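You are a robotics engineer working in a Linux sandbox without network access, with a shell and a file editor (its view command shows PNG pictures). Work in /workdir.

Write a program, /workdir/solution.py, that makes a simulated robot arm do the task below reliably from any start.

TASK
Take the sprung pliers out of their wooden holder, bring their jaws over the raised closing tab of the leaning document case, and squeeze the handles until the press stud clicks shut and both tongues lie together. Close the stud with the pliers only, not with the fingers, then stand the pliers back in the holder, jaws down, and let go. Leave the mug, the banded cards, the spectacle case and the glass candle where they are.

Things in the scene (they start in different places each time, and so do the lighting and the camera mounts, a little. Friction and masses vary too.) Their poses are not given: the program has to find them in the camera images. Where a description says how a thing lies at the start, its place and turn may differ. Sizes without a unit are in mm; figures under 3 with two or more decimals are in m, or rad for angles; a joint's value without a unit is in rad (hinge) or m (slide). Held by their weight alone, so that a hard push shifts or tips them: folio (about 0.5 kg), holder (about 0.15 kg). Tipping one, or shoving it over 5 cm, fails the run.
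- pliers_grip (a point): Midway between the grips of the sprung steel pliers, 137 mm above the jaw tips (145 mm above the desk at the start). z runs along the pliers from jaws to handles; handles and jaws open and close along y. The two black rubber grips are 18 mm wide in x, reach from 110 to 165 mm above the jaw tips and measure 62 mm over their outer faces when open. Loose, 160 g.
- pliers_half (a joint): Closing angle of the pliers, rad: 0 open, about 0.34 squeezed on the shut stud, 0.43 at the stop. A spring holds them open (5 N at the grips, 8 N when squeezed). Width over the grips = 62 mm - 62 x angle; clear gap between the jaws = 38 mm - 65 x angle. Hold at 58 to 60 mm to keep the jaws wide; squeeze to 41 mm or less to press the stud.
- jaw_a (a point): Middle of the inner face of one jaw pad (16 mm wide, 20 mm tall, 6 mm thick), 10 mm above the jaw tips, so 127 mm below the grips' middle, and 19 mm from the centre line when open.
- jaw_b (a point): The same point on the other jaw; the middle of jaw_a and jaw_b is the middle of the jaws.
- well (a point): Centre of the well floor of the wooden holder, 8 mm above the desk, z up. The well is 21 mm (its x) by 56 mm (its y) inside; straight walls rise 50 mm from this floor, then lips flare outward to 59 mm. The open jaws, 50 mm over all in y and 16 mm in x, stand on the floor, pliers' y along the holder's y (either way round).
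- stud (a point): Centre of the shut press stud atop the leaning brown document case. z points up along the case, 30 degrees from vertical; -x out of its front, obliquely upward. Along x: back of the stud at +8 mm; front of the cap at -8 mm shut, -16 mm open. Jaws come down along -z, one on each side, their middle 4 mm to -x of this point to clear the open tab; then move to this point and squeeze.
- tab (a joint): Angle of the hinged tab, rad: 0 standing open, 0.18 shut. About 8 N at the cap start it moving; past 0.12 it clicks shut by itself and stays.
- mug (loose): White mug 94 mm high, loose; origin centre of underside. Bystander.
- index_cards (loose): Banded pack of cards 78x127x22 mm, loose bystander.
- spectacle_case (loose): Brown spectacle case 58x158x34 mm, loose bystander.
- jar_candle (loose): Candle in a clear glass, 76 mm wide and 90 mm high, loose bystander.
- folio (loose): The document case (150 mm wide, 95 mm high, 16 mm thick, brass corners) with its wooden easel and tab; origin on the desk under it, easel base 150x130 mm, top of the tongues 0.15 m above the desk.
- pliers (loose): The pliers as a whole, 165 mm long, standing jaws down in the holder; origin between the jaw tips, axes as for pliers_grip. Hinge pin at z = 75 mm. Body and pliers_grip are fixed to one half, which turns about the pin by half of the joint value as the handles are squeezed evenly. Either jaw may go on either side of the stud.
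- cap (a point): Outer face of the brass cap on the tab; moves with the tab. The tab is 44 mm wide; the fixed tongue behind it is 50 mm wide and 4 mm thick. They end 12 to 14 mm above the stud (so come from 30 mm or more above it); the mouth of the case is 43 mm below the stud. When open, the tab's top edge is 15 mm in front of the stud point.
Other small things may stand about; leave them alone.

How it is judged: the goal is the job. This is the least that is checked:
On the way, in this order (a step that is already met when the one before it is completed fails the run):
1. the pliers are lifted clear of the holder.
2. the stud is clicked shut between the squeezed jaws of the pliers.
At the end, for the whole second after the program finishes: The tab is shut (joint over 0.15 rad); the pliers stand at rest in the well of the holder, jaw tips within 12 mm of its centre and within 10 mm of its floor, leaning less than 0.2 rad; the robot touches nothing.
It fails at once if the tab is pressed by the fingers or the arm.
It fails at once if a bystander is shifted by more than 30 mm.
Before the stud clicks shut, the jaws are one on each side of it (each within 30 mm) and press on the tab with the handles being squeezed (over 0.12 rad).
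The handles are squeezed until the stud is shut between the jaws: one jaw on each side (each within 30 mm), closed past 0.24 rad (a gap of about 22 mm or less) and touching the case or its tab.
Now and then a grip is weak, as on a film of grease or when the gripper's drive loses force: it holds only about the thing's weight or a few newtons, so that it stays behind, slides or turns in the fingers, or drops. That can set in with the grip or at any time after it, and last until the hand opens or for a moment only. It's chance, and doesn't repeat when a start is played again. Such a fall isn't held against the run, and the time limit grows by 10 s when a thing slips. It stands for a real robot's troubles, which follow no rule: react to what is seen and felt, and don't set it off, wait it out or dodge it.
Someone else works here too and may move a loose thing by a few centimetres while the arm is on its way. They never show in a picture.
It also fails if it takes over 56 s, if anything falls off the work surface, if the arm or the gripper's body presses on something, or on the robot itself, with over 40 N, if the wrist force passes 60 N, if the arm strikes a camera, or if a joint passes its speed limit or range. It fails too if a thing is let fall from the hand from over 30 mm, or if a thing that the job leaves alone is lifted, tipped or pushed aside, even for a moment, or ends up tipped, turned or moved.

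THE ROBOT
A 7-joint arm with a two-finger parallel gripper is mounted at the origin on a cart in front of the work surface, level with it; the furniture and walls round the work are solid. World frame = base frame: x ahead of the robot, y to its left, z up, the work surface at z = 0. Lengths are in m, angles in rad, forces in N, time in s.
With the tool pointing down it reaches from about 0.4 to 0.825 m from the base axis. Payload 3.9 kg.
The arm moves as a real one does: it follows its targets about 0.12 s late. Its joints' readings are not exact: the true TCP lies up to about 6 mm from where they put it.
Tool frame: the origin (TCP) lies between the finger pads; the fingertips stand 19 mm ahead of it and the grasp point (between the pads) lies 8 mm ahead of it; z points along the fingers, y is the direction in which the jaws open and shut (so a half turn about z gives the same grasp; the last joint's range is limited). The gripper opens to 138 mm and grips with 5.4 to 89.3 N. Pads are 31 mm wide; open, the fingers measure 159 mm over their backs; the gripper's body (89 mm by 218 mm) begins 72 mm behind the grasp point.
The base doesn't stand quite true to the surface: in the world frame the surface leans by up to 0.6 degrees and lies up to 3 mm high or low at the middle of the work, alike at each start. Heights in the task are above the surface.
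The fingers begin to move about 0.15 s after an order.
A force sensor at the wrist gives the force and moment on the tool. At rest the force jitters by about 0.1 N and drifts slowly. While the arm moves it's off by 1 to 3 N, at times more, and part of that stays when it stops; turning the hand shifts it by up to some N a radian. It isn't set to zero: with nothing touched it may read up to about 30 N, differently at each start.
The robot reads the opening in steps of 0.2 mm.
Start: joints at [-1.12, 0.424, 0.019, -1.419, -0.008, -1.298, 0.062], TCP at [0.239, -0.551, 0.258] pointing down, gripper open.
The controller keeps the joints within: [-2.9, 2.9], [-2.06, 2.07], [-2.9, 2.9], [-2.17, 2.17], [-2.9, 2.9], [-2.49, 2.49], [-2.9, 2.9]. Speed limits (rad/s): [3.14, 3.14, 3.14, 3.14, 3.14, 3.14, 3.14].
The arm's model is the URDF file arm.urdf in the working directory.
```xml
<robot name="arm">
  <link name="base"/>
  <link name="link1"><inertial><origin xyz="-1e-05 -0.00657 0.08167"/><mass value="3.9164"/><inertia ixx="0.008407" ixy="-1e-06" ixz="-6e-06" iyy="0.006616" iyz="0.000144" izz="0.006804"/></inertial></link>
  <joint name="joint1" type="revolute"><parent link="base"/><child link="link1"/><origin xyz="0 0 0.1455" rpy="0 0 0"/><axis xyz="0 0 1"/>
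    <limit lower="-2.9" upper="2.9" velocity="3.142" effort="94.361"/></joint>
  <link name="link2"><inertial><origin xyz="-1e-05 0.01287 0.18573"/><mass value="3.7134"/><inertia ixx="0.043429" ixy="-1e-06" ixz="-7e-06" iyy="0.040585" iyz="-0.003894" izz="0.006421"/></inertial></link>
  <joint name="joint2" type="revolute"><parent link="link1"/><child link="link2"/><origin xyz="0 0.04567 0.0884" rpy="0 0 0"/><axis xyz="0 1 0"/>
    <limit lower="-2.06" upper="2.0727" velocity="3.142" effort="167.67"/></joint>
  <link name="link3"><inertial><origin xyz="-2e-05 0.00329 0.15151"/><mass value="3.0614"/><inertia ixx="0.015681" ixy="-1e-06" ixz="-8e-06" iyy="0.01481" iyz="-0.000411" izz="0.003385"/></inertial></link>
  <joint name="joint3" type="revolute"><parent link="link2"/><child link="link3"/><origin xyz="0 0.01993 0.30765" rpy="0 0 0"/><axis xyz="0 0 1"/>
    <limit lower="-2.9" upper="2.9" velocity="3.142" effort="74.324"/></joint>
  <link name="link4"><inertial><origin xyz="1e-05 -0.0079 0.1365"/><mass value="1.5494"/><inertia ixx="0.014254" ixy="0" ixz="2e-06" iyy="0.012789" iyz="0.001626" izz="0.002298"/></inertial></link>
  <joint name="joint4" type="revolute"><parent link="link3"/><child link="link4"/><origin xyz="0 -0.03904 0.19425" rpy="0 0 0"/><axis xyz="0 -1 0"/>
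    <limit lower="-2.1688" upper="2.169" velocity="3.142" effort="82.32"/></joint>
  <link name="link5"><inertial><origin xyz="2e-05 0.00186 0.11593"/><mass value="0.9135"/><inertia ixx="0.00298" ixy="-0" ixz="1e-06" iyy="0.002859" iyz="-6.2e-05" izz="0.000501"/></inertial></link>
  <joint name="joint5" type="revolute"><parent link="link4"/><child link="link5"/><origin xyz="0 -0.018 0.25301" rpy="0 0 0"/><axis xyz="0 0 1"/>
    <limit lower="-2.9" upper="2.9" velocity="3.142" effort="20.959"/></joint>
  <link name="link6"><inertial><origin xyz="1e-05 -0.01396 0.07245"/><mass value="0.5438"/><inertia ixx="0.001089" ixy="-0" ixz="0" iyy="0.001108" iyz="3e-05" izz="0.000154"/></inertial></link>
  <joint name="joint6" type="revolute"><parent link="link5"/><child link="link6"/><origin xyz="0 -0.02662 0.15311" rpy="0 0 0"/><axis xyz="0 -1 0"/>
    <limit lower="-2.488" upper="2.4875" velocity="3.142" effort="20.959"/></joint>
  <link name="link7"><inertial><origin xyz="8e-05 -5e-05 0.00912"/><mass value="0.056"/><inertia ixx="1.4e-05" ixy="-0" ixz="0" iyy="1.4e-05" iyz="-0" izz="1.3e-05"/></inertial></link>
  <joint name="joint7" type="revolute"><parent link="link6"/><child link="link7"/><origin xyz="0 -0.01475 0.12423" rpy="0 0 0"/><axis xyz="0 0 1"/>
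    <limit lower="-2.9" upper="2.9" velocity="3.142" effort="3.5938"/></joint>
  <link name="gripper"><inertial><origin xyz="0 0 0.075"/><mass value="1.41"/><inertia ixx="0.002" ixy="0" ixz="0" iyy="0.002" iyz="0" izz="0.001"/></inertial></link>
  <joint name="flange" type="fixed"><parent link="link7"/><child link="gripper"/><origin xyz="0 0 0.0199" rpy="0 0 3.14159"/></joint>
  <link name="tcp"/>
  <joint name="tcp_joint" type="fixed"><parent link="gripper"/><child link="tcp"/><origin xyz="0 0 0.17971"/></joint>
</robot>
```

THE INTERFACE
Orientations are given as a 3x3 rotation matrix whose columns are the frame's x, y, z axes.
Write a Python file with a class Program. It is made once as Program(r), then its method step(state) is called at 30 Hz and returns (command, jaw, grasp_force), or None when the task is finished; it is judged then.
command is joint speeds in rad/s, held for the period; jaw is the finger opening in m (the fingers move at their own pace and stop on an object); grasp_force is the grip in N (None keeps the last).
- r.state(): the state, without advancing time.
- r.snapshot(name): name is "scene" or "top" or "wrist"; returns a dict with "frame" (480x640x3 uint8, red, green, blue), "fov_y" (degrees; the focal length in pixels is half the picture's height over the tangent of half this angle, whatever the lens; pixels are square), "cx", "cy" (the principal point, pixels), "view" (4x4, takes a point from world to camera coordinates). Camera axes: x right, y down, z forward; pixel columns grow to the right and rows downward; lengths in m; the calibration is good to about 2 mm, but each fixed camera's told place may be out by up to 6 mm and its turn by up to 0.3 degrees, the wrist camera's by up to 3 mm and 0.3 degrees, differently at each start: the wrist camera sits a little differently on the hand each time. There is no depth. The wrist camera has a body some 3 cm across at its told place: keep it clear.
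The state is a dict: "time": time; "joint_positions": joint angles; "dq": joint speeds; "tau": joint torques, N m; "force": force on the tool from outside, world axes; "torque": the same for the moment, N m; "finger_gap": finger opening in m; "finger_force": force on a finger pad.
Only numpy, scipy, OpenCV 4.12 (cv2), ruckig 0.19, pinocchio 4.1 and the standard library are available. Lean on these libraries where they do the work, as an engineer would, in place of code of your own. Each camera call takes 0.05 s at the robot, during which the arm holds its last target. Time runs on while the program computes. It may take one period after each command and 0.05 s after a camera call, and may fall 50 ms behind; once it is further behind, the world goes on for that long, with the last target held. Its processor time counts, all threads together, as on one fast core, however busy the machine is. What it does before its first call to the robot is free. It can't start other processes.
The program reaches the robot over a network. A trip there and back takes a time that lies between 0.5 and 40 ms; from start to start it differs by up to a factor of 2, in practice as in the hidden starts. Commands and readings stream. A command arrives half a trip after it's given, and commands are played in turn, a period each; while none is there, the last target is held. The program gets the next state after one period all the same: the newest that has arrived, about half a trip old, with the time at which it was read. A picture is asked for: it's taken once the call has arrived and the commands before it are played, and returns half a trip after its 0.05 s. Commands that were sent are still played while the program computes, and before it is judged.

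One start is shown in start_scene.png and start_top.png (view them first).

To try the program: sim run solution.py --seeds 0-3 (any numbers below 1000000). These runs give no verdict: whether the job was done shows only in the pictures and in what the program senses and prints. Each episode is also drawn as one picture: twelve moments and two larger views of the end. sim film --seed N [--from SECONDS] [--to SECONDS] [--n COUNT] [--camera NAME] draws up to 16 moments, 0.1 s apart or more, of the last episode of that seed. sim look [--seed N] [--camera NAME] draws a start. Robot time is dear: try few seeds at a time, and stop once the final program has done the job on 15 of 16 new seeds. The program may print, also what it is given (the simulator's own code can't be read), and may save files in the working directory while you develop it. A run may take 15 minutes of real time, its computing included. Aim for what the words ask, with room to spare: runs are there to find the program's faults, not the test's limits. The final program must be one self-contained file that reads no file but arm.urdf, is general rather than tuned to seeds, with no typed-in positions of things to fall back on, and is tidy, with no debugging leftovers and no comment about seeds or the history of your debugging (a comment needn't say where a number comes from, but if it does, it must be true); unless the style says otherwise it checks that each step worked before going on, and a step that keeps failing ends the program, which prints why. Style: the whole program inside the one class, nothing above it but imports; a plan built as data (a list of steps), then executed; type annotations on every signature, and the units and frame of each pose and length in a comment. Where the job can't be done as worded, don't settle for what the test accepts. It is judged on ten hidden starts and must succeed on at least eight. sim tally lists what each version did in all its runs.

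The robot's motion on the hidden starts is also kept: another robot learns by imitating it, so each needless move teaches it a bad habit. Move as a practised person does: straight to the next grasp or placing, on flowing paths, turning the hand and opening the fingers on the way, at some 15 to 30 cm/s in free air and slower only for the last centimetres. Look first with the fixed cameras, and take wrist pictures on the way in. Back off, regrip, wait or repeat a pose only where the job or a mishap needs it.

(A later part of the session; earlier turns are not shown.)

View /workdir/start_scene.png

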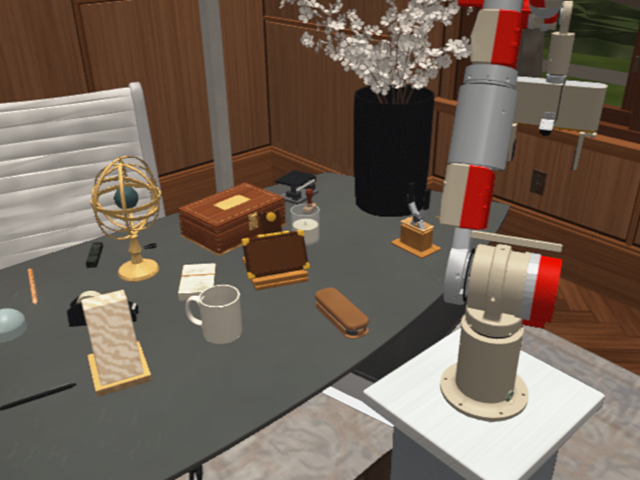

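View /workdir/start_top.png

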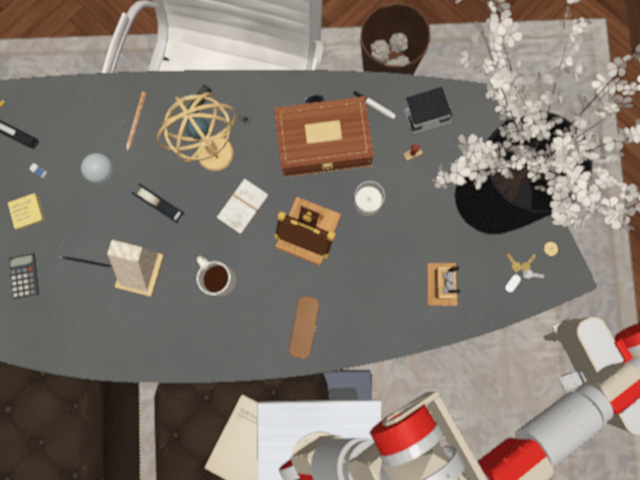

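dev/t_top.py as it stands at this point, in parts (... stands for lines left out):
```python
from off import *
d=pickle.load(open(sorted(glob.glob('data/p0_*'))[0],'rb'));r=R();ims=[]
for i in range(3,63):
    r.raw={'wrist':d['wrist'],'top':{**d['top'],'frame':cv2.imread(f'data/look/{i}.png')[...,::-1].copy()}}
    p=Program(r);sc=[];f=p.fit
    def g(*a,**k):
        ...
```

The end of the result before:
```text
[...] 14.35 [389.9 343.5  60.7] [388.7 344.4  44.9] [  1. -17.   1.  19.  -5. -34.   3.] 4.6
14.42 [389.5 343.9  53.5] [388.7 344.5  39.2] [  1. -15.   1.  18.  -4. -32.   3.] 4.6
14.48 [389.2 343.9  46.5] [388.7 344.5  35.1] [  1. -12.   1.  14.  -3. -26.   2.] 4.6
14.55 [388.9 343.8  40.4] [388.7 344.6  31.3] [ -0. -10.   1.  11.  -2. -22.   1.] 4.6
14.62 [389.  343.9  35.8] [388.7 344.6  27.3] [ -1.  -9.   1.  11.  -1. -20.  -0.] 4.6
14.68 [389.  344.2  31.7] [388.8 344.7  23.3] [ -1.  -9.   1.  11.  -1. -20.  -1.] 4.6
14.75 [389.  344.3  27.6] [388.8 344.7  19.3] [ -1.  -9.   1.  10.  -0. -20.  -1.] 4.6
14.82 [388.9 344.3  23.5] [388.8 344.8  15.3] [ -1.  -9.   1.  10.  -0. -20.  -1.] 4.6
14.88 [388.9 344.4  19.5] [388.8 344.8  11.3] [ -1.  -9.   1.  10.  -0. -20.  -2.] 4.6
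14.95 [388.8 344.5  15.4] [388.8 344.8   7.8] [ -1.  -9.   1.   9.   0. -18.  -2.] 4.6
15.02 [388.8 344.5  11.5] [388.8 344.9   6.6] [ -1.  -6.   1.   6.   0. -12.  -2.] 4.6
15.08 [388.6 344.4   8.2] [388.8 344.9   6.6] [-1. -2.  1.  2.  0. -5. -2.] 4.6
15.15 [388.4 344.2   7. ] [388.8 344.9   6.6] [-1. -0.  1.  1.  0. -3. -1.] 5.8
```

```bash
cd /workdir; cat > dev/a.py <<'E'
from rep import *
from scipy.signal import lfilter
for seed in (4,5,6):
  L=load(seed);S=[x for x in L if x[0]=='st'];t=np.array([x[1]['time'] for x in S]);q=np.array([x[1]['joint_positions'] for x in S]);c=np.array([x[2] for x in S]);F=np.array([x[1]['force'] for x in S])
  v=np.diff(c,axis=0,prepend=c[:1])*30
  bad=np.convolve((np.abs(np.diff(t,prepend=0)-1/30)>.01)|(np.linalg.norm(F-F[0],axis=1)>9),np.ones(10))[:len(t)]>0;ok=~bad;ok[:40]=0
  sh=lambda x,k:np.r_[np.zeros(k),x[:len(x)-k]]
  print('seed',seed);P=[]
  for j in (0,1,3,4,5,6):
    best=[]
    s=np.zeros(len(t))
    for w in (.0005,.002,.005):
     for i in range(1,len(t)): s[i]=np.clip(s[i-1]+v[i,j]/30/w,-1,1)
     for tau in (.1,.15,.2,.3,.45,.7,1):
      a=np.exp(-1/30/tau);h=s-lfilter([1-a],[1,-a],s)
      X=np.array([sh(v[:,j],k) for k in range(12)]+[sh(h,k) for k in range(1,9)]).T;y=c[:,j]-q[:,j]
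      b=np.linalg.lstsq(X[ok],y[ok],rcond=None)[0];best.append((np.std((y-X@b)[ok]),w,tau,b,y-X@b,y-X[:,:12]@b[:12]))
    e,w,tau,b,res,r0=min(best,key=lambda x:x[0]);print(j+1,'rms',round(e*1e3,2),'from',round(r0[ok].std()*1e3,2),w,tau,'lag',b[:12].sum().round(3),'delta',(b[12:].sum()*1e3).round(1),(b[12:]*1e3).round(1))
    P.append((f'j{j+1}',np.c_[r0*ok,res*ok,v[:,j]/50]*1e3))
  if seed==5:plot('data/m.png',t,P,1500,200)
E
python3 dev/a.py
```

View /workdir/data/m.png

```text
seed 4
1 rms 2.84 from 3.24 0.002 0.7 lag 0.134 delta 1.7 [ 2.4 -1.4  1.5  1.  -1.6  0.9 -0.5 -0.7]
2 rms 1.13 from 3.97 0.005 0.7 lag 0.142 delta 5.4 [ 0.2 -0.   1.   2.   1.7  0.6  0.4 -0.4]
4 rms 2.12 from 2.75 0.002 0.15 lag 0.167 delta 7.9 [-1.6  0.6 -1.3  1.6  0.2  4.9 -0.6  4.1]
5 rms 1.83 from 1.89 0.005 1 lag 0.159 delta 0.9 [-0.9  0.5  0.4 -3.4  5.4 -0.5 -1.1  0.4]
6 rms 2.72 from 3.18 0.005 0.3 lag 0.153 delta -2.9 [-0.5  0.9  0.4  1.4  1.1 -2.6 -0.6 -3. ]
7 rms 2.28 from 2.3 0.005 1 lag 0.144 delta -0.4 [ 4.1 -4.1  0.5 -0.9  0.8 -1.   3.5 -3.3]
seed 5
1 rms 2.88 from 3.07 0.005 0.7 lag 0.142 delta -0.2 [-1.   1.5  1.3  1.6  0.1 -4.   7.7 -7.5]
2 rms 1.8 from 4.07 0.005 1 lag 0.141 delta 4.7 [ 0.7 -0.3  1.3  1.4  1.2  0.6 -0.7  0.5]
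4 rms 2.44 from 3.32 0.002 1 lag 0.163 delta 2.8 [-0.7 -0.   0.   0.1  2.5 -0.5  2.7 -1.3]
5 rms 2.83 from 2.87 0.002 0.2 lag 0.182 delta 1.9 [ -4.2   4.5  -2.1   9.  -10.8   5.7  -1.5   1.2]
6 rms 1.85 from 2.12 0.005 1 lag 0.149 delta 0.8 [-0.2  0.3  1.8  0.7  1.2 -0.3 -4.4  1.8]
7 rms 1.84 from 2.03 0.002 0.45 lag 0.148 delta 1.7 [ 1.2 -0.6  0.4  0.1 -0.   0.3  0.1  0.1]
seed 6
1 rms 2.54 from 2.68 0.0005 0.45 lag 0.142 delta 1.7 [ 2.4 -1.6  0.7 -0.7  1.  -0.1  1.9 -1.9]
2 rms 1.84 from 3.68 0.002 0.7 lag 0.147 delta 4.3 [ 0.9 -0.3 -0.2  0.8  1.5  1.3  1.2 -0.9]
4 rms 2.3 from 2.97 0.002 0.2 lag 0.163 delta 6.3 [-0.8  0.4 -0.2  0.5  2.4  2.4  0.8  0.9]
5 rms 2.22 from 2.31 0.002 0.1 lag 0.171 delta 5.5 [ 1.9  1.9 -1.1  0.2 -2.1  4.5 -4.4  4.6]
6 rms 2.53 from 2.71 0.005 0.7 lag 0.153 delta -0.3 [-0.8  1.4  0.   3.5 -1.1 -0.8 -2.4 -0.1]
7 rms 2.29 from 2.37 0.005 0.7 lag 0.146 delta 1.5 [ 1.1 -0.9  0.9  0.2 -0.3 -0.1 -0.7  1.3]
```

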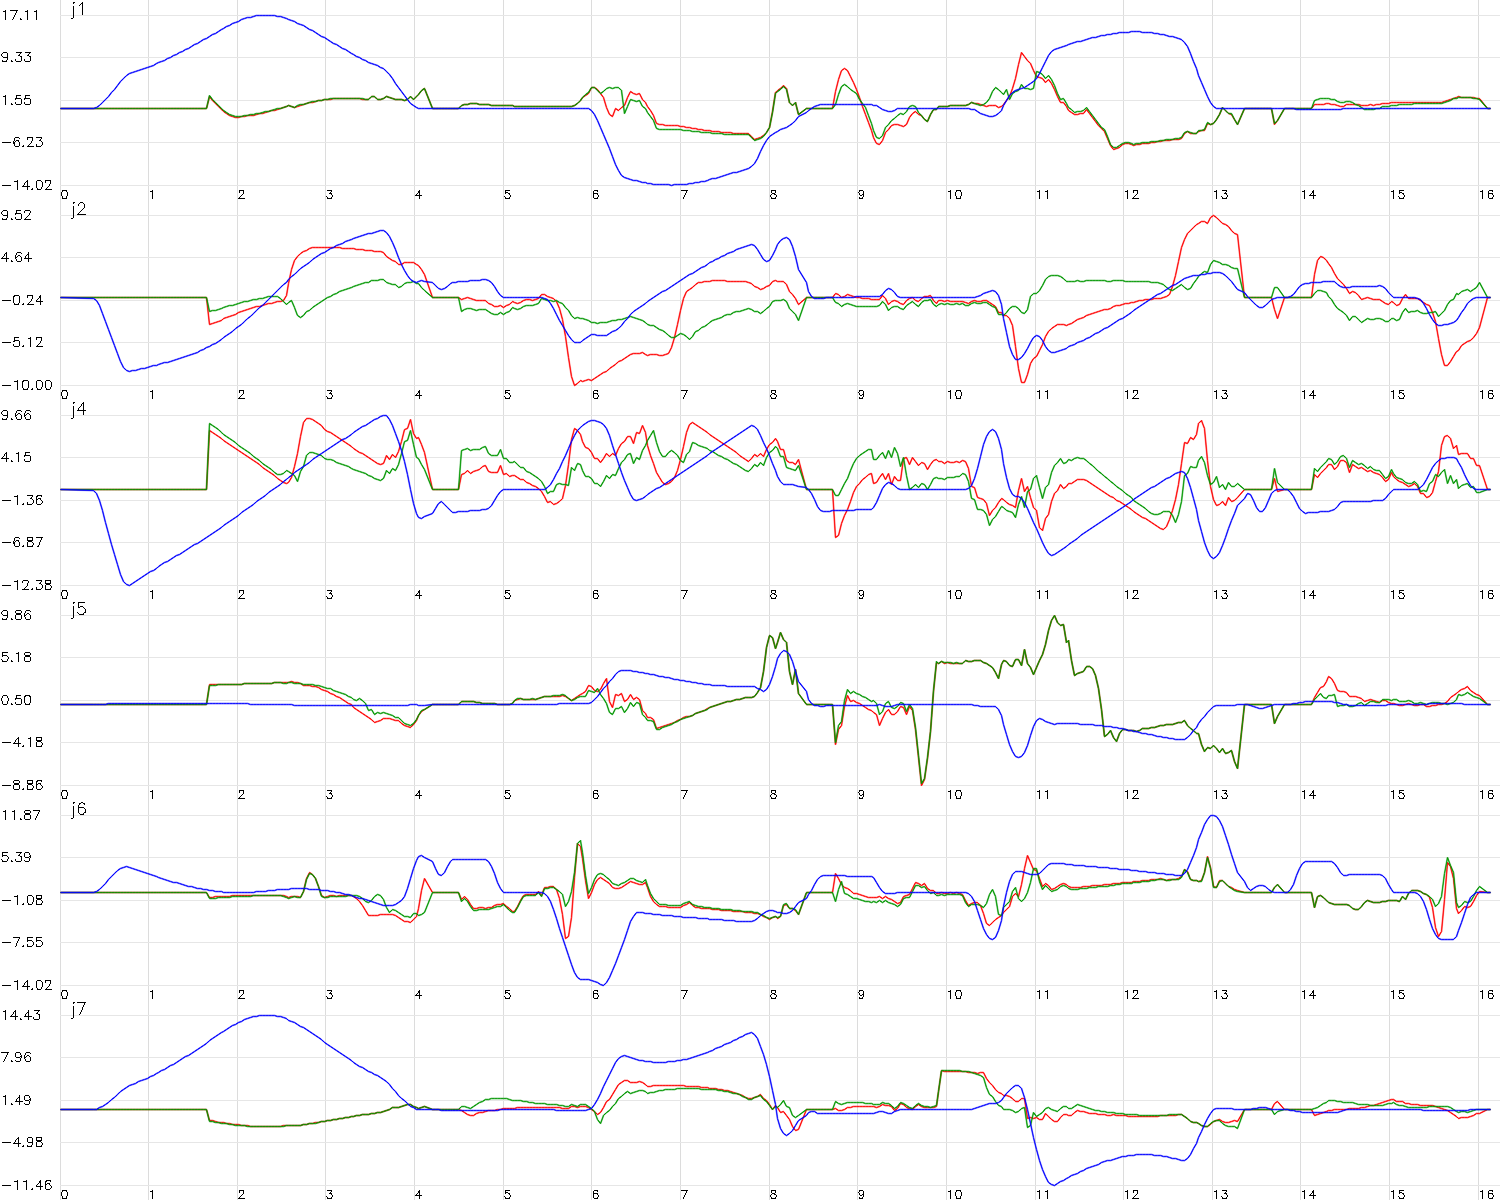

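```bash
cd /workdir; cat > dev/a.py <<'E'
from vis import *
D=[pickle.load(open(f,'rb')) for f in sorted(glob.glob('data/p0_*'))];S,_=pickle.load(open('data/p1.pkl','rb'))
V=[dict(d[n],name=n) for d in D for n in('top','scene')]+[dict(S[i]) for i in (6,7,4)]
def vase(p):
    F=pose((p['x']/1e3,p['y']/1e3,0));return build([('rubber',F@pose(r=(0,0,k*np.pi/8)),(0,0,p['h']/2),(p['d'],p['d']*.2,p['h']),.1) for k in range(8)])
p=dict(x=675,y=-482,d=205,h=325);Ts=[s['view'].copy() for s in V]
p=ba(V,Ts,vase,p,list(p),rounds=(14,10,8,6,4,4,4,4),lock=1e12)
save('data/m0.png',grid([draw(s,vase(p),T,2,320) for s,T in zip(V,Ts)][1:],3))
E
python3 dev/a.py
```

View /workdir/data/m0.png

```text
mad 1.413253621307803 1080 {}
{'x': 682.0, 'y': -487.9, 'd': 219.2, 'h': 319.7}
```

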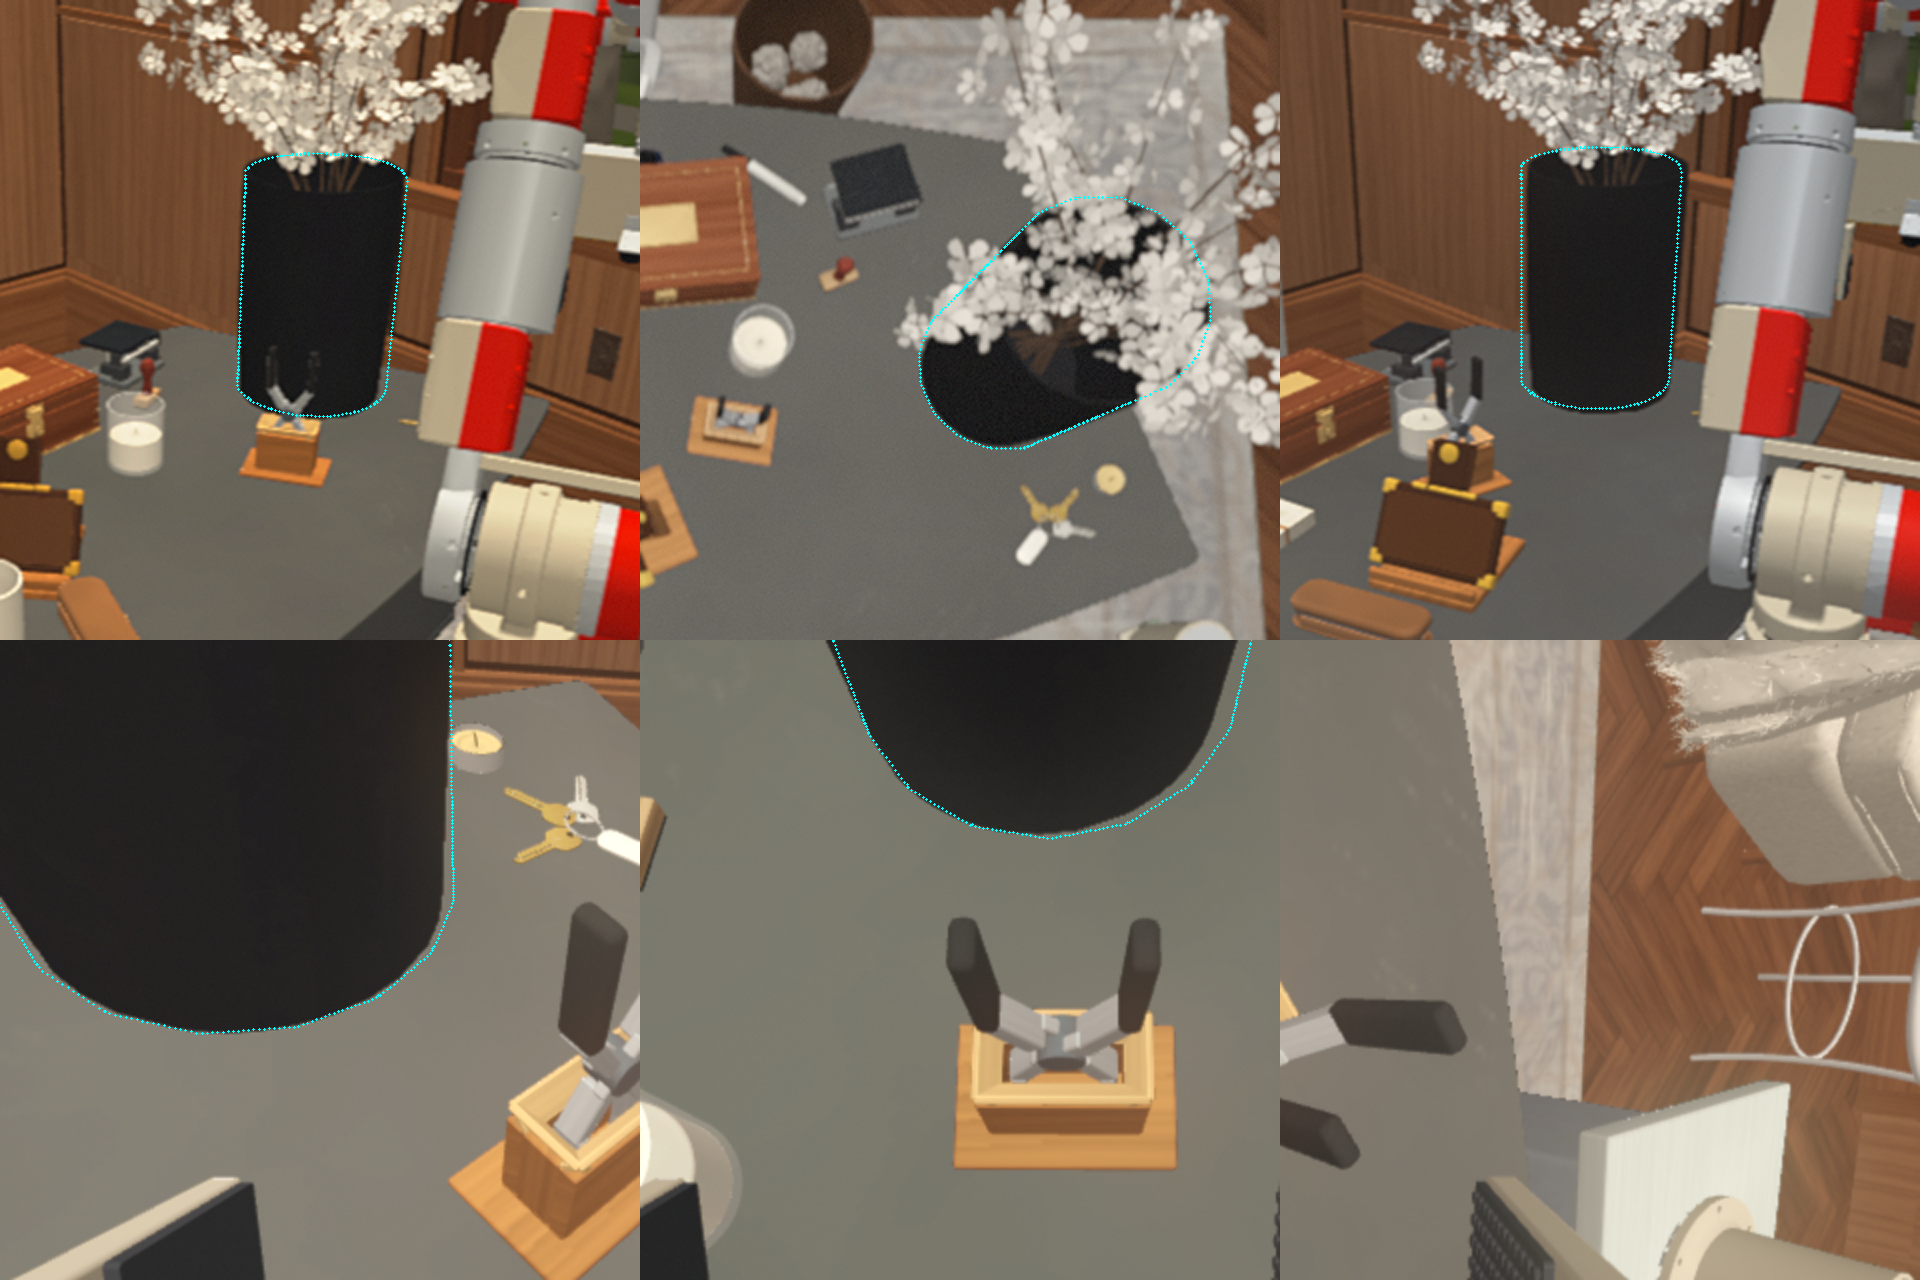

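```bash
cd /workdir; python3 - <<'E'
s=open('solution.py').read()
a=s.index("    def step(self");b=s.index("    def launch(self")
new='''    def step(self, state: dict) -> tuple[np.ndarray, float, float] | None:
        self.state = state
        self.forces.append(state["force"])
        try:
            next(self.task)
        except StopIteration:
            return None
        change = self.inverse(self.advance(), self.q, 3) - self.q
        change /= max(1.0, np.abs(change).max() / (self.JOINT_SPEED * self.PERIOD))
        self.q = self.q + change
        return (change + self.unstick(change)) / self.PERIOD, self.jaw, self.GRIP

    # ---------------------------------------------------------------- the plan

    def make_plan(self) -> list[Step]:
        """The steps that are left, given where the pliers are and whether the stud is shut."""
        survey = self.Step("find the holder and the case", self.survey)
        find = self.Step("find the pliers", self.find_pliers)
        grasp = self.Step("grasp the pliers", self.grasp)
        lift = self.Step("draw the pliers clear", self.lift)
        close = [lift, self.Step("bring the jaws over the tab", self.straddle),
                 self.Step("squeeze the stud shut", self.squeeze)]
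        put_back = [lift, self.Step("stand the pliers in the holder", self.stand), self.Step("let go", self.let_go)]
        if self.place == "hand" and not (self.shut or self.regrip):
            return close + put_back
        first = {"unknown": [survey], "holder": [], "hand": put_back, "lost": [find]}[self.place]
        return first if self.shut else first + [grasp] + close + put_back

    def execute(self) -> Generator:
        plan, failures = self.make_plan(), Counter()
        while plan:
            step = plan.pop(0)
            try:
                yield from step.action()
            except self.Mishap as why:
                failures[step.name] += 1
                print(f"{self.state['time']:.1f} s: could not {step.name}: {why}")
                yield from self.halt()
                if failures[step.name] >= self.TRIES:
                    print(f"Giving up: '{step.name}' failed {self.TRIES} times.")
                    return
                plan = self.make_plan()
        print(f"{self.state['time']:.1f} s: the stud is shut and the pliers stand in the holder.")

    def survey(self) -> Generator:
        """Finds the holder, the case and the tall vase, which the hand must keep off, from above."""
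        wrist = self.robot.snapshot("wrist")
        self.told_mount = np.linalg.inv(wrist["view"] @ self.forward(self.robot.state()["joint_positions"]))
        top = self.look("top")
        loaded = self.join(self.holder_body(), self.moved(self.pliers_body(), self.standing))
        self.holder, holder_score = self.scan(top, loaded, np.pi)
        self.case, case_score = self.scan(top, self.case_body(), 2 * np.pi)
        if min(holder_score, case_score) < self.SEEN:
            raise self.Mishap("they are not both in sight")
        spots = [self.pose((0.75, y, 0)) for y in np.linspace(-0.6, 0.6, 7)]  # across the desk, m in the world
        vase, score = max((self.fit(top, self.vase_body(), guess, self.ON_DESK)
                           for guess in self.match(top, self.vase_body(), spots, 0.18, 2)), key=lambda f: f[1])
        self.vase = vase if score > 0.2 else None  # blossoms hide much of its outline
        self.pliers, self.place = self.holder @ self.standing, "holder"
        yield

    def grasp(self) -> Generator:
        """Comes down on the grips and takes hold with the jaws still wide."""
        self.jaw = self.OPEN
        flip, grip = self.choose_grip()

        def above(height: float) -> np.ndarray:  # tool in the world, height in m along the pliers' z
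            return self.pliers @ self.pose((0, 0, height)) @ flip @ np.linalg.inv(grip)

        if self.goal[2, 3] < above(0.045)[2, 3]:
            yield from self.travel(self.pose((0, 0, above(0.06)[2, 3] - self.goal[2, 3])) @ self.goal, self.MEDIUM, 0.2)
        yield from self.home_in(above, lambda shot: self.see_standing(self.calibrate(shot)), 0.08, 0.04, 0.012)
        yield from self.travel(above(0), self.GENTLE, lead=0.1, limit=10.0)
        yield from self.close_to(self.HOLD, 0.2)
        yield from self.wait(0.5, until=lambda: self.state["finger_gap"] < self.HOLD + 0.0015)
        if self.state["finger_force"] < 1.5:
            raise self.Mishap("nothing is between the fingers")
        self.held = self.grip = grip
        self.place, self.regrip = "hand", False
        self.way_out = self.out_of_well(self.pliers @ flip)

    def lift(self) -> Generator:
        """Takes the pliers out the way they went in; the next stroke blends in once they are clear."""
        ahead = [pose for pose in self.way_out if pose[2, 3] > (self.goal @ self.held)[2, 3] + 0.002]
        for pose in ahead[:-1]:
            yield from self.travel(pose @ np.linalg.inv(self.held), self.GENTLE, lead=0.2)
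        for pose in ahead[-1:]:
            yield from self.travel(pose @ np.linalg.inv(self.held), self.FAST, lead=0.4)
        self.way_out = []

    def straddle(self) -> Generator:
        """Carries the pliers to the case and lowers one jaw on each side of the open tab."""
        aim = self.choose_aim(self.q, self.held)[1]

        def over(height: float) -> np.ndarray:  # tool in the world, jaws height m above the stud
            return self.over_stud(aim, height) @ np.linalg.inv(self.held)

        def see(shot: Program.Shot) -> Generator:
            self.case = yield from self.see_on_desk(shot, self.case_body(), self.case, "case")
            self.way_out = [self.over_stud(aim, 0.03, 0), self.over_stud(aim, 0.075, 0)]
            yield from self.see_held(shot, self.moved(self.case_body(), self.case))
            slip = self.twist(self.grip, self.held)
            self.regrip = np.linalg.norm(slip[:3]) > 0.012 or np.linalg.norm(slip[3:]) > 0.25
            if self.regrip:
                raise self.Mishap("the pliers have slipped in the fingers")

        yield from self.home_in(over, see, 0.075, 0.033, 0.005)
        yield from self.travel(over(0), self.SLOW, lead=0.1, limit=5.0)
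        self.launch(self.over_stud(aim, 0, 0) @ np.linalg.inv(self.held), self.SLOW)

    def squeeze(self) -> Generator:
        """Squeezes until the jaws stop on the shut stud, then opens them again."""
        yield from self.close_to(self.SQUEEZE, 0.4)
        yield from self.wait(0.8, until=lambda: self.state["finger_force"] > 0.8 * self.GRIP
                             and self.state["finger_gap"] < 0.043)
        gap, force = self.state["finger_gap"], self.state["finger_force"]
        self.jaw = self.HOLD
        yield from self.wait(0.6, until=lambda: self.state["finger_gap"] > gap + 0.003)
        self.shut = 0.037 < gap < 0.043 and force > 0.5 * self.GRIP
        if not self.shut:
            self.regrip = True
            raise self.Mishap(f"the fingers stopped at {gap * 1000:.0f} mm with {force:.0f} N")

    def stand(self) -> Generator:
        """Carries the pliers to the holder and lowers them to the floor of the well."""
        def over(height: float, flip: np.ndarray) -> np.ndarray:  # tool in the world, tips height m above the floor
            return self.holder @ self.pose((0, 0, height)) @ self.standing @ flip @ np.linalg.inv(self.held)

        def see(shot: Program.Shot) -> Generator:
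            self.holder = yield from self.see_on_desk(shot, self.holder_body(), self.holder, "holder")
            self.pliers = self.holder @ self.standing @ flip
            self.way_out = self.out_of_well(self.pliers)
            yield from self.see_held(shot, self.moved(self.holder_body(), self.holder))

        flip = min(self.flips, key=lambda f: self.effort(self.q, [over(self.CARRY, f), over(0, f)])[0])
        yield from self.home_in(lambda height: over(height, flip), see, self.CARRY, 0.072, 0.005)
        yield from self.travel(over(0.02, flip), self.GENTLE, lead=0.2, limit=6.0)
        yield from self.travel(over(0.0005, flip), self.SLOW)

    def let_go(self) -> Generator:
        """Opens the hand, lifts it off the grips and checks that the pliers stand in the well."""
        self.jaw, self.place, self.way_out = self.OPEN, "holder", []
        yield from self.wait(0.6, until=lambda: self.state["finger_gap"] > 0.07)
        yield from self.travel(self.pose((0, 0, 0.06)) @ self.goal, self.MEDIUM)
        yield from self.see_standing(self.look("wrist"))

    def find_pliers(self) -> Generator:
        self.jaw = self.OPEN
        yield from self.wait(0.5)
        self.look("top")
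        self.look("scene")
        yield from self.see_standing(self.look("wrist"))
        self.place = "holder"

    def home_in(self, tool_at: Callable[[float], np.ndarray], see: Callable[[Shot], Generator],
                high: float, low: float, tolerance: float) -> Generator:
        """Flies to a height over a target and sinks to a lower one, looking until a look moves it under tolerance.

        tool_at gives the tool in the world at a height, see updates the target from a picture; all in m.
        """
        yield from self.travel(tool_at(high), self.FAST, lead=0.35)
        yield from see(self.look("wrist"))
        if self.distance(self.goal, tool_at(high)) > 0.02:
            yield from self.travel(tool_at(high), self.FAST, lead=0.2)
        for _ in range(self.TRIES):
            yield from self.travel(tool_at(low), self.MEDIUM * 1.4, lead=0.2, limit=10.0)
            yield from see(self.look("wrist"))
            if self.distance(self.goal, tool_at(low)) < tolerance:
                self.launch(tool_at(low), self.MEDIUM)
                return
        raise self.Mishap("the target does not hold still")

    # ---------------------------------------------------------------- choosing poses

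    def choose_grip(self) -> tuple[np.ndarray, np.ndarray]:
        """The flip of the standing pliers, and their pose in the tool frame (m), that suit the whole job best."""
        options = []
        for tilt, flip in product((0.0, 0.2, -0.2), self.flips):
            grip = self.square_grip @ self.pose(turn=(0, tilt, 0))
            path = [self.pliers @ self.pose((0, 0, height)) @ flip @ np.linalg.inv(grip)
                    for height in (0.08, 0, self.CARRY)]
            cost, q = self.effort(self.q, path)
            options.append((cost + 10 * abs(tilt) + self.choose_aim(q, grip)[0], flip, grip))
        return min(options, key=lambda option: option[0])[1:]

    def choose_aim(self, q: np.ndarray, held: np.ndarray) -> tuple[float, np.ndarray]:
        """The effort of going to the stud from joints q, and the pliers in the stud frame there (m).

        held is the pliers in the tool frame, m. Either jaw may go in front. The pliers leave the stud's z,
        toward the upright or to one side, only as far as the arm's reach and the vase demand.
        """
        best = (np.inf, np.eye(4))
        for upright, side in sorted(product((0, 0.07, 0.14, 0.2), (0, 0.15, -0.15, 0.3, -0.3)),
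                                    key=lambda lean: lean[0] + abs(lean[1])):
            price = 5 * (upright + abs(side))
            for turn in (np.pi / 2, -np.pi / 2):
                aim = self.pose(turn=(side, -upright, 0)) @ self.pose((0, 0, self.JAWS), (0, 0, turn))
                path = [self.over_stud(aim, height) @ np.linalg.inv(held) for height in (0.075, 0.04, 0)]
                if price + self.crowding(path) < best[0] - self.least_turn(q, path[0]):
                    best = min(best, (price + self.effort(q, path)[0], aim), key=lambda option: option[0])
        return best

    def over_stud(self, aim: np.ndarray, height: float, front: float = 0.004) -> np.ndarray:
        """The pliers in the world (m): drawn back height m from their aim, and front m along the stud's -x.

        Higher up they hang more upright, which spares the arm's reach.
        """
        jaws = self.pose(np.array([-front, 0, 0]) + aim[:3, 2] * height, (0, -4 * max(0.0, height - 0.04), 0))
        return self.case @ self.stud @ jaws @ aim

    def out_of_well(self, pliers: np.ndarray) -> list[np.ndarray]:
        """World poses (m) that lead pliers standing at a world pose up past the lips and on to carrying height."""
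        return [self.pose(self.holder[:3, 2] * height) @ pliers for height in (0.05, self.CARRY)]

    def effort(self, q: np.ndarray, path: list[np.ndarray]) -> tuple[float, np.ndarray]:
        """The cost of strokes from joints q through tool poses in the world (m), and the joints at their end.

        It is the joint travel (rad) of the first stroke, plus fines for being out of reach or near the vase.
        """
        start = self.forward(q)
        twist = self.twist(start, path[0])
        lead_in = [self.displaced(start, twist * share) for share in (0.25, 0.5, 0.75)]
        cost, end = self.crowding(lead_in[1:] + path), q
        for tool in lead_in:
            end = self.inverse(tool, end, 2)
        for tool in path:
            end = self.inverse(tool, end, 4)
            cost += 1000 * np.abs(self.twist(self.forward(end), tool)).max() + 30 * max(0.0, end[3] + 0.5)
            cost += np.linalg.norm(end - q) * (tool is path[0])
        return float(cost), end

    def least_turn(self, q: np.ndarray, tool: np.ndarray) -> float:
        """A lower bound on the joint travel (rad) from joints q to a tool pose in the world."""
        return 0.5 * float(np.linalg.norm(self.twist(self.forward(q), tool)[3:]))

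    def crowding(self, path: list[np.ndarray]) -> float:
        """A fine for the gripper's body or the wrist camera coming near the vase at tool poses in the world (m)."""
        if self.vase is None:
            return 0.0
        points = (np.array(path) @ self.hull.T)[:, :3] - self.vase[:3, 3:]
        beside = np.hypot(points[:, 0], points[:, 1]) - self.VASE[0] / 2
        over = points[:, 2] - self.VASE[1]
        gap = np.where((beside > 0) & (over > 0), np.hypot(beside, over), np.maximum(beside, over))
        return 400 * max(0.0, self.berth - gap.min())

    # ---------------------------------------------------------------- moving

    def unstick(self, change: np.ndarray) -> np.ndarray:
        """Extra joint travel (rad) for this period that makes up for friction when a joint turns back."""
        before = self.heading - self.settled
        self.heading = np.clip(self.heading + change / 0.002, -1, 1)
        self.settled += (self.heading - self.settled) * self.PERIOD / 0.6
        return (self.heading - self.settled - before) * self.STICTION

'''
s=s[:a]+new+s[b:]
s=s.replace("""    FAST, MEDIUM, SLOW = 0.28, 0.15, 0.06  # tool speeds, m/s""","""    STICTION = np.array([0.003, 0.005, 0, 0.005, 0.001, 0.001, 0])  # how far friction holds each joint back, rad
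    FAST, MEDIUM, GENTLE, SLOW = 0.28, 0.15, 0.11, 0.06  # tool speeds, m/s""")
s=s.replace("""    CARRY = 0.19  # height of the jaw tips that clears the case, m in the world""","""    CARRY = 0.18  # height of the jaw tips over that floor at which they clear the case, m
    VASE = (0.22, 0.32)  # width and height, m""")
s=s.replace("    LAG = 0.15  # s from a command to the arm following it\n","")
s=s.replace('"finger": (150, 142, 120)}','"finger": (150, 142, 120), "vase": (25, 25, 25)}')
s=s.replace("""        self.half_turn = self.pose(turn=(0, 0, np.pi))
""","""        self.flips = (np.eye(4), self.pose(turn=(0, 0, np.pi)))  # half turns about z
        self.hull = np.array([(*point, 1) for point in (  # of the gripper's body and the wrist camera, tool frame, m
            *product((-0.04, 0, 0.04), np.linspace(-0.109, 0.109, 7), np.linspace(-0.064, -0.16, 5)),
            *product((0.085,), (0, 0.04), (-0.14, -0.18)))])
""")
s=s.replace("(np.eye(4), self.half_turn)","self.flips").replace("(np.eye(4) if inside[0, 0] > 0 else self.half_turn)","self.flips[int(inside[0, 0] < 0)]")
s=s.replace("""        self.base = self.goal = self.forward(self.q)  # tool in""","""        self.heading, self.settled = np.zeros(7), np.zeros(7)  # each joint's last direction, and a lagging copy
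        self.base = self.goal = self.forward(self.q)  # tool in""")
a=s.index("        self.held = self.square_grip  #");b=s.index("        self.task =")
s=s[:a]+'''        self.vase: np.ndarray | None = None  # in the world, m
        self.berth = 0.033  # kept from the vase, m
        self.grip = self.held = self.square_grip  # pliers in the tool frame as grasped and as last seen, m
        self.way_out: list[np.ndarray] = []  # pliers in the world, m: the path clear of what they are in
        self.place = "unknown"  # of the pliers: unknown, holder, hand or lost
        self.shut = self.regrip = False
'''+s[b:]
s=s.replace('''period: float, name: str) -> np.ndarray:
        """Finds a thing anywhere on the desk in the top picture; it looks alike every period rad. World pose, m."""''','''period: float) -> tuple[np.ndarray, float]:
        """World pose (m) and score of a thing anywhere in the top picture; it looks alike every period rad."""''')
s=s.replace('''        if score < self.SEEN:
            raise self.Mishap(f"the {name} is not in sight")
        return best
''','''        return best, score
''')
s=s.replace('''    def pliers_body(''','''    def vase_body(self) -> Body:
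        width, height = np.multiply(self.VASE, 1000)
        return self.boxes([("vase", self.pose(turn=(0, 0, k * np.pi / 8)), (0, 0, height / 2), (width, width / 5, height), 0.1)
                           for k in range(8)])

    def pliers_body(''')
open('solution.py','w').write(s)
E
cat > dev/t_top.py <<'E'
from off import *
d=pickle.load(open(sorted(glob.glob('data/p0_*'))[0],'rb'));r=R();ims=[]
for i in range(3,63):
    r.raw={'wrist':d['wrist'],'top':{**d['top'],'frame':cv2.imread(f'data/look/{i}.png')[...,::-1].copy()}}
    p=Program(r);sc=[];f=p.fit
    def g(*a,**k):
        o=f(*a,**k);sc.append(round(o[1],2));return o
    p.fit=g;t=time.process_time()
    list(p.survey())
    t=time.process_time()-t;t2=time.process_time()
    flip,grip=p.choose_grip();t2=time.process_time()-t2
    path=[p.pliers@p.pose((0,0,h))@flip@np.linalg.inv(grip) for h in (.08,0,.18)];c,q=p.effort(p.q,path);t3=time.process_time();c2,aim=p.choose_aim(q,grip);t3=time.process_time()-t3
    p2=[p.over_stud(aim,h)@np.linalg.inv(grip) for h in (.075,.04,0)]
    print(i,f'{t:.2f} {t2:.3f} {t3:.3f}',np.array(sc[-2:]),None if p.vase is None else p.vase[:2,3].round(3),'tilt',grip[2,0].round(1),round(c,1),round(p.crowding(path),1),'aim',aim[:2,2].round(2),round(c2,1),round(p.crowding(p2),1),q[6].round(1),p.effort(q,p2[:2])[1][[3,6]].round(1))
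E
python3 dev/t_top.py
```

```text
3 0.26 0.037 0.005 [0.19 0.08] None tilt 0.0 2.2 0.0 aim [0. 0.] 1.6 0.0 1.2 [-0.7  2. ]
4 0.26 0.033 0.005 [0.25 0.15] [0.582 0.32 ] tilt 0.0 1.2 0.0 aim [0. 0.] 1.4 0.0 0.8 [-1.3 -0.6]
5 0.26 0.054 0.006 [0.22 0.14] [0.609 0.328] tilt 0.0 2.4 0.0 aim [0. 0.] 1.5 0.0 1.5 [-1.3  2.3]
6 0.27 0.035 0.005 [0.19 0.16] None tilt 0.0 1.9 0.0 aim [0. 0.] 1.5 0.0 1.3 [-1.   2.3]
7 0.27 0.021 0.003 [0.17 0.17] None tilt 0.0 1.0 0.0 aim [0. 0.] 0.7 0.0 -0.0 [-1.3 -0.6]
8 0.26 0.034 0.004 [0.18 0.18] None tilt 0.0 2.1 0.0 aim [0. 0.] 1.4 0.0 1.3 [-1.   2.1]
9 0.27 0.044 0.007 [0.29 0.17] [0.622 0.303] tilt 0.2 35.3 33.4 aim [0. 0.] 1.8 0.0 0.7 [-1.   2.1]
10 0.26 0.025 0.004 [0.24 0.26] [0.608 0.332] tilt 0.0 0.7 0.0 aim [0. 0.] 0.7 0.0 -0.0 [-1.4 -0.6]
11 0.26 0.043 0.008 [0.11 0.14] None tilt 0.0 2.4 0.0 aim [0. 0.] 1.9 0.0 1.4 [-1.5  2.5]
12 0.26 0.045 0.008 [0.25 0.1 ] [0.625 0.318] tilt 0.2 26.4 24.4 aim [0. 0.] 1.8 0.0 0.9 [-0.8  1.9]
13 0.26 0.031 0.004 [0.22 0.18] [0.625 0.322] tilt 0.0 1.5 0.0 aim [0. 0.] 1.3 0.0 1.2 [-1.1  2.3]
14 0.26 0.057 0.011 [0.29 0.2 ] [0.594 0.345] tilt 0.0 2.1 0.0 aim [0. 0.] 2.1 0.0 0.9 [-0.9  2.4]
15 0.26 0.038 0.007 [0.3  0.26] [0.612 0.322] tilt -0.2 39.7 37.9 aim [0. 0.] 1.6 0.0 1.3 [-1.4  2.6]
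16 0.26 0.030 0.004 [0.17 0.21] [ 0.565 -0.444] tilt 0.0 0.9 0.0 aim [0. 0.] 1.0 0.0 0.1 [-1.1 -0.6]
17 0.26 0.049 0.007 [0.1 0.1] None tilt 0.0 2.1 0.0 aim [0. 0.] 1.8 0.0 1.4 [-0.6  2.3]
18 0.26 0.041 0.007 [0.17 0.24] [ 0.568 -0.443] tilt 0.0 2.1 0.0 aim [0. 0.] 1.7 0.0 1.2 [-1.2  2.5]
19 0.26 0.048 0.004 [0.21 0.15] [0.604 0.322] tilt 0.0 48.5 46.1 aim [0. 0.] 1.2 0.0 1.7 [-1.   2.4]
20 0.26 0.034 0.005 [0.25 0.16] [0.607 0.33 ] tilt 0.0 2.3 0.0 aim [0. 0.] 1.3 0.0 -1.2 [-1. -1.]
21 0.25 0.030 0.004 [0.26 0.12] [0.605 0.325] tilt 0.2 49.9 47.9 aim [0. 0.] 1.1 0.0 -1.2 [-1.1 -0.8]
22 0.26 0.051 0.009 [0.21 0.06] [ 0.769 -0.3  ] tilt 0.0 1.9 0.0 aim [ 0.   -0.15] 2.3 0.0 1.0 [-1.1  2. ]
23 0.28 0.031 0.005 [0.23 0.18] [0.631 0.333] tilt 0.0 1.1 0.0 aim [0. 0.] 1.4 0.0 0.4 [-1.2 -0.9]
24 0.27 0.061 0.008 [0.18 0.18] None tilt 0.0 2.1 0.0 aim [0. 0.] 1.8 0.0 1.3 [-0.5  2.1]
25 0.28 0.029 0.004 [0.23 0.08] [0.628 0.33 ] tilt 0.0 0.5 0.0 aim [0. 0.] 1.3 0.0 0.2 [-1.1 -1. ]
26 0.28 0.036 0.006 [0.24 0.13] [0.606 0.318] tilt -0.2 21.1 18.9 aim [0. 0.] 1.6 0.0 -1.1 [-0.7 -0.9]
27 0.27 0.023 0.003 [0.18 0.11] None tilt 0.0 0.7 0.0 aim [0. 0.] 1.2 0.0 0.4 [-1.2 -0.8]
28 0.26 0.040 0.006 [0.25 0.2 ] [0.603 0.326] tilt 0.0 1.2 0.0 aim [0. 0.] 1.3 0.0 -0.4 [-0.8 -0.8]
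29 0.25 0.043 0.007 [0.26 0.13] [0.597 0.317] tilt 0.0 32.7 30.7 aim [0. 0.] 1.8 0.0 1.3 [-1.1  2.5]
30 0.26 0.029 0.004 [0.18 0.28] [0.628 0.31 ] tilt 0.0 0.9 0.0 aim [0. 0.] 1.3 0.0 0.4 [-1.2 -0.9]
31 0.26 0.050 0.010 [0.25 0.12] [0.618 0.327] tilt 0.0 0.7 0.0 aim [-0.07  0.  ] 2.1 0.0 0.5 [-0.6 -0.9]
32 0.26 0.029 0.005 [0.2  0.11] None tilt 0.0 1.9 0.0 aim [0. 0.] 1.5 0.0 1.2 [-1.1  2.3]
33 0.27 0.028 0.004 [0.11 0.24] [0.593 0.315] tilt 0.0 0.6 0.0 aim [0. 0.] 1.1 0.0 0.0 [-1.1 -0.6]
34 0.27 0.038 0.007 [0.13 0.23] [0.617 0.326] tilt 0.0 35.4 33.5 aim [0. 0.] 1.7 0.0 1.1 [-1.4  2.5]
35 0.27 0.049 0.009 [0.16 0.09] None tilt 0.0 2.0 0.0 aim [0. 0.] 2.1 0.0 0.6 [-1.1 -0.9]
36 0.27 0.032 0.005 [0.26 0.12] [0.598 0.31 ] tilt 0.0 0.9 0.0 aim [0. 0.] 1.5 0.0 0.5 [-1.2 -0.9]
37 0.27 0.026 0.004 [0.13 0.11] None tilt 0.0 1.2 0.0 aim [0. 0.] 1.2 0.0 1.1 [-1.1  2.1]
38 0.28 0.033 0.005 [0.19 0.24] [ 0.761 -0.274] tilt 0.0 2.2 0.0 aim [0. 0.] 1.2 0.0 1.5 [-1.3  2.3]
39 0.27 0.051 0.005 [0.23 0.09] [0.621 0.307] tilt 0.0 12.5 10.2 aim [0. 0.] 1.4 0.0 1.6 [-1.2  2.5]
40 0.27 0.033 0.005 [0.15 0.15] None tilt 0.0 2.2 0.0 aim [0. 0.] 1.4 0.0 1.5 [-1.4  2.4]
41 0.26 0.021 0.003 [0.18 0.09] None tilt 0.0 2.2 0.0 aim [0. 0.] 1.0 0.0 -1.5 [-1.2 -0.9]
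42 0.27 0.041 0.009 [0.21 0.15] [0.605 0.317] tilt 0.0 0.9 0.0 aim [0. 0.] 1.8 0.0 0.4 [-1.1 -1.1]
43 0.26 0.061 0.008 [0.26 0.14] [0.615 0.325] tilt 0.0 0.9 0.0 aim [0. 0.] 2.0 0.0 0.7 [-0.5  2.1]
44 0.27 0.045 0.009 [0.28 0.1 ] [0.608 0.301] tilt 0.0 1.2 0.0 aim [0. 0.] 1.9 0.0 0.7 [-0.8  2.1]
45 0.27 0.046 0.005 [0.12 0.11] None tilt 0.0 2.3 0.0 aim [0. 0.] 1.6 0.0 1.6 [-1.   2.4]
46 0.26 0.102 0.018 [0.25 0.16] [0.623 0.318] tilt 0.0 0.9 0.0 aim [-0.2  0. ] 2.9 0.0 0.4 [-0.6  2. ]
47 0.27 0.023 0.003 [0.21 0.13] [ 0.558 -0.41 ] tilt 0.0 33.5 32.7 aim [0. 0.] 0.5 0.0 -0.2 [-1.1 -0.5]
48 0.26 0.038 0.006 [0.23 0.11] [0.594 0.323] tilt 0.0 14.7 12.9 aim [0. 0.] 1.5 0.0 1.0 [-1.2  2.1]
49 0.26 0.047 0.006 [0.22 0.05] [0.617 0.305] tilt 0.0 2.3 0.0 aim [0. 0.] 1.5 0.0 1.4 [-1.2  2.4]
50 0.26 0.058 0.012 [0.2  0.09] None tilt 0.0 0.9 0.0 aim [-0.07  0.  ] 2.3 0.0 0.3 [-0.5 -1. ]
51 0.26 0.042 0.007 [0.16 0.08] None tilt 0.0 2.1 0.0 aim [0. 0.] 1.8 0.0 1.3 [-0.9  2.4]
52 0.27 0.050 0.005 [0.27 0.12] [0.606 0.321] tilt 0.0 1.0 0.0 aim [0. 0.] 1.4 0.0 0.8 [-1.5 -0.6]
53 0.27 0.031 0.005 [0.19 0.25] [0.626 0.305] tilt -0.2 51.7 49.8 aim [0. 0.] 1.3 0.0 1.3 [-1.4  2.3]
54 0.27 0.041 0.008 [0.21 0.09] [0.61 0.32] tilt 0.2 2.3 0.0 aim [0. 0.] 1.7 0.0 1.3 [-1.   2.2]
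55 0.26 0.035 0.006 [0.17 0.14] None tilt 0.0 1.9 0.0 aim [0. 0.] 1.7 0.0 0.7 [-1.3 -0.6]
56 0.26 0.030 0.004 [0.14 0.25] [0.598 0.325] tilt 0.0 0.9 0.0 aim [0. 0.] 1.4 0.0 0.2 [-1.1 -1.1]
57 0.26 0.065 0.015 [0.24 0.06] [0.596 0.305] tilt 0.2 2.3 0.0 aim [0. 0.] 2.6 0.0 1.0 [-0.8 -0.9]
58 0.26 0.050 0.008 [0.25 0.11] [0.629 0.353] tilt 0.0 0.6 0.0 aim [-0.07  0.  ] 1.7 0.0 0.1 [-0.6 -0.9]
59 0.25 0.033 0.006 [0.14 0.2 ] None tilt 0.0 1.7 0.0 aim [0. 0.] 1.7 0.0 1.1 [-1.2  2.4]
60 0.26 0.028 0.004 [0.22 0.23] [ 0.802 -0.309] tilt 0.0 0.9 0.0 aim [0. 0.] 1.2 0.0 -0.1 [-1.  -1.2]
61 0.26 0.031 0.006 [0.12 0.19] None tilt 0.0 0.8 0.0 aim [0. 0.] 1.7 0.0 0.4 [-0.8  1.9]
62 0.25 0.056 0.008 [0.17 0.13] None tilt 0.0 2.3 0.0 aim [0. 0.] 1.9 0.0 1.4 [-1.2  2.6]
```

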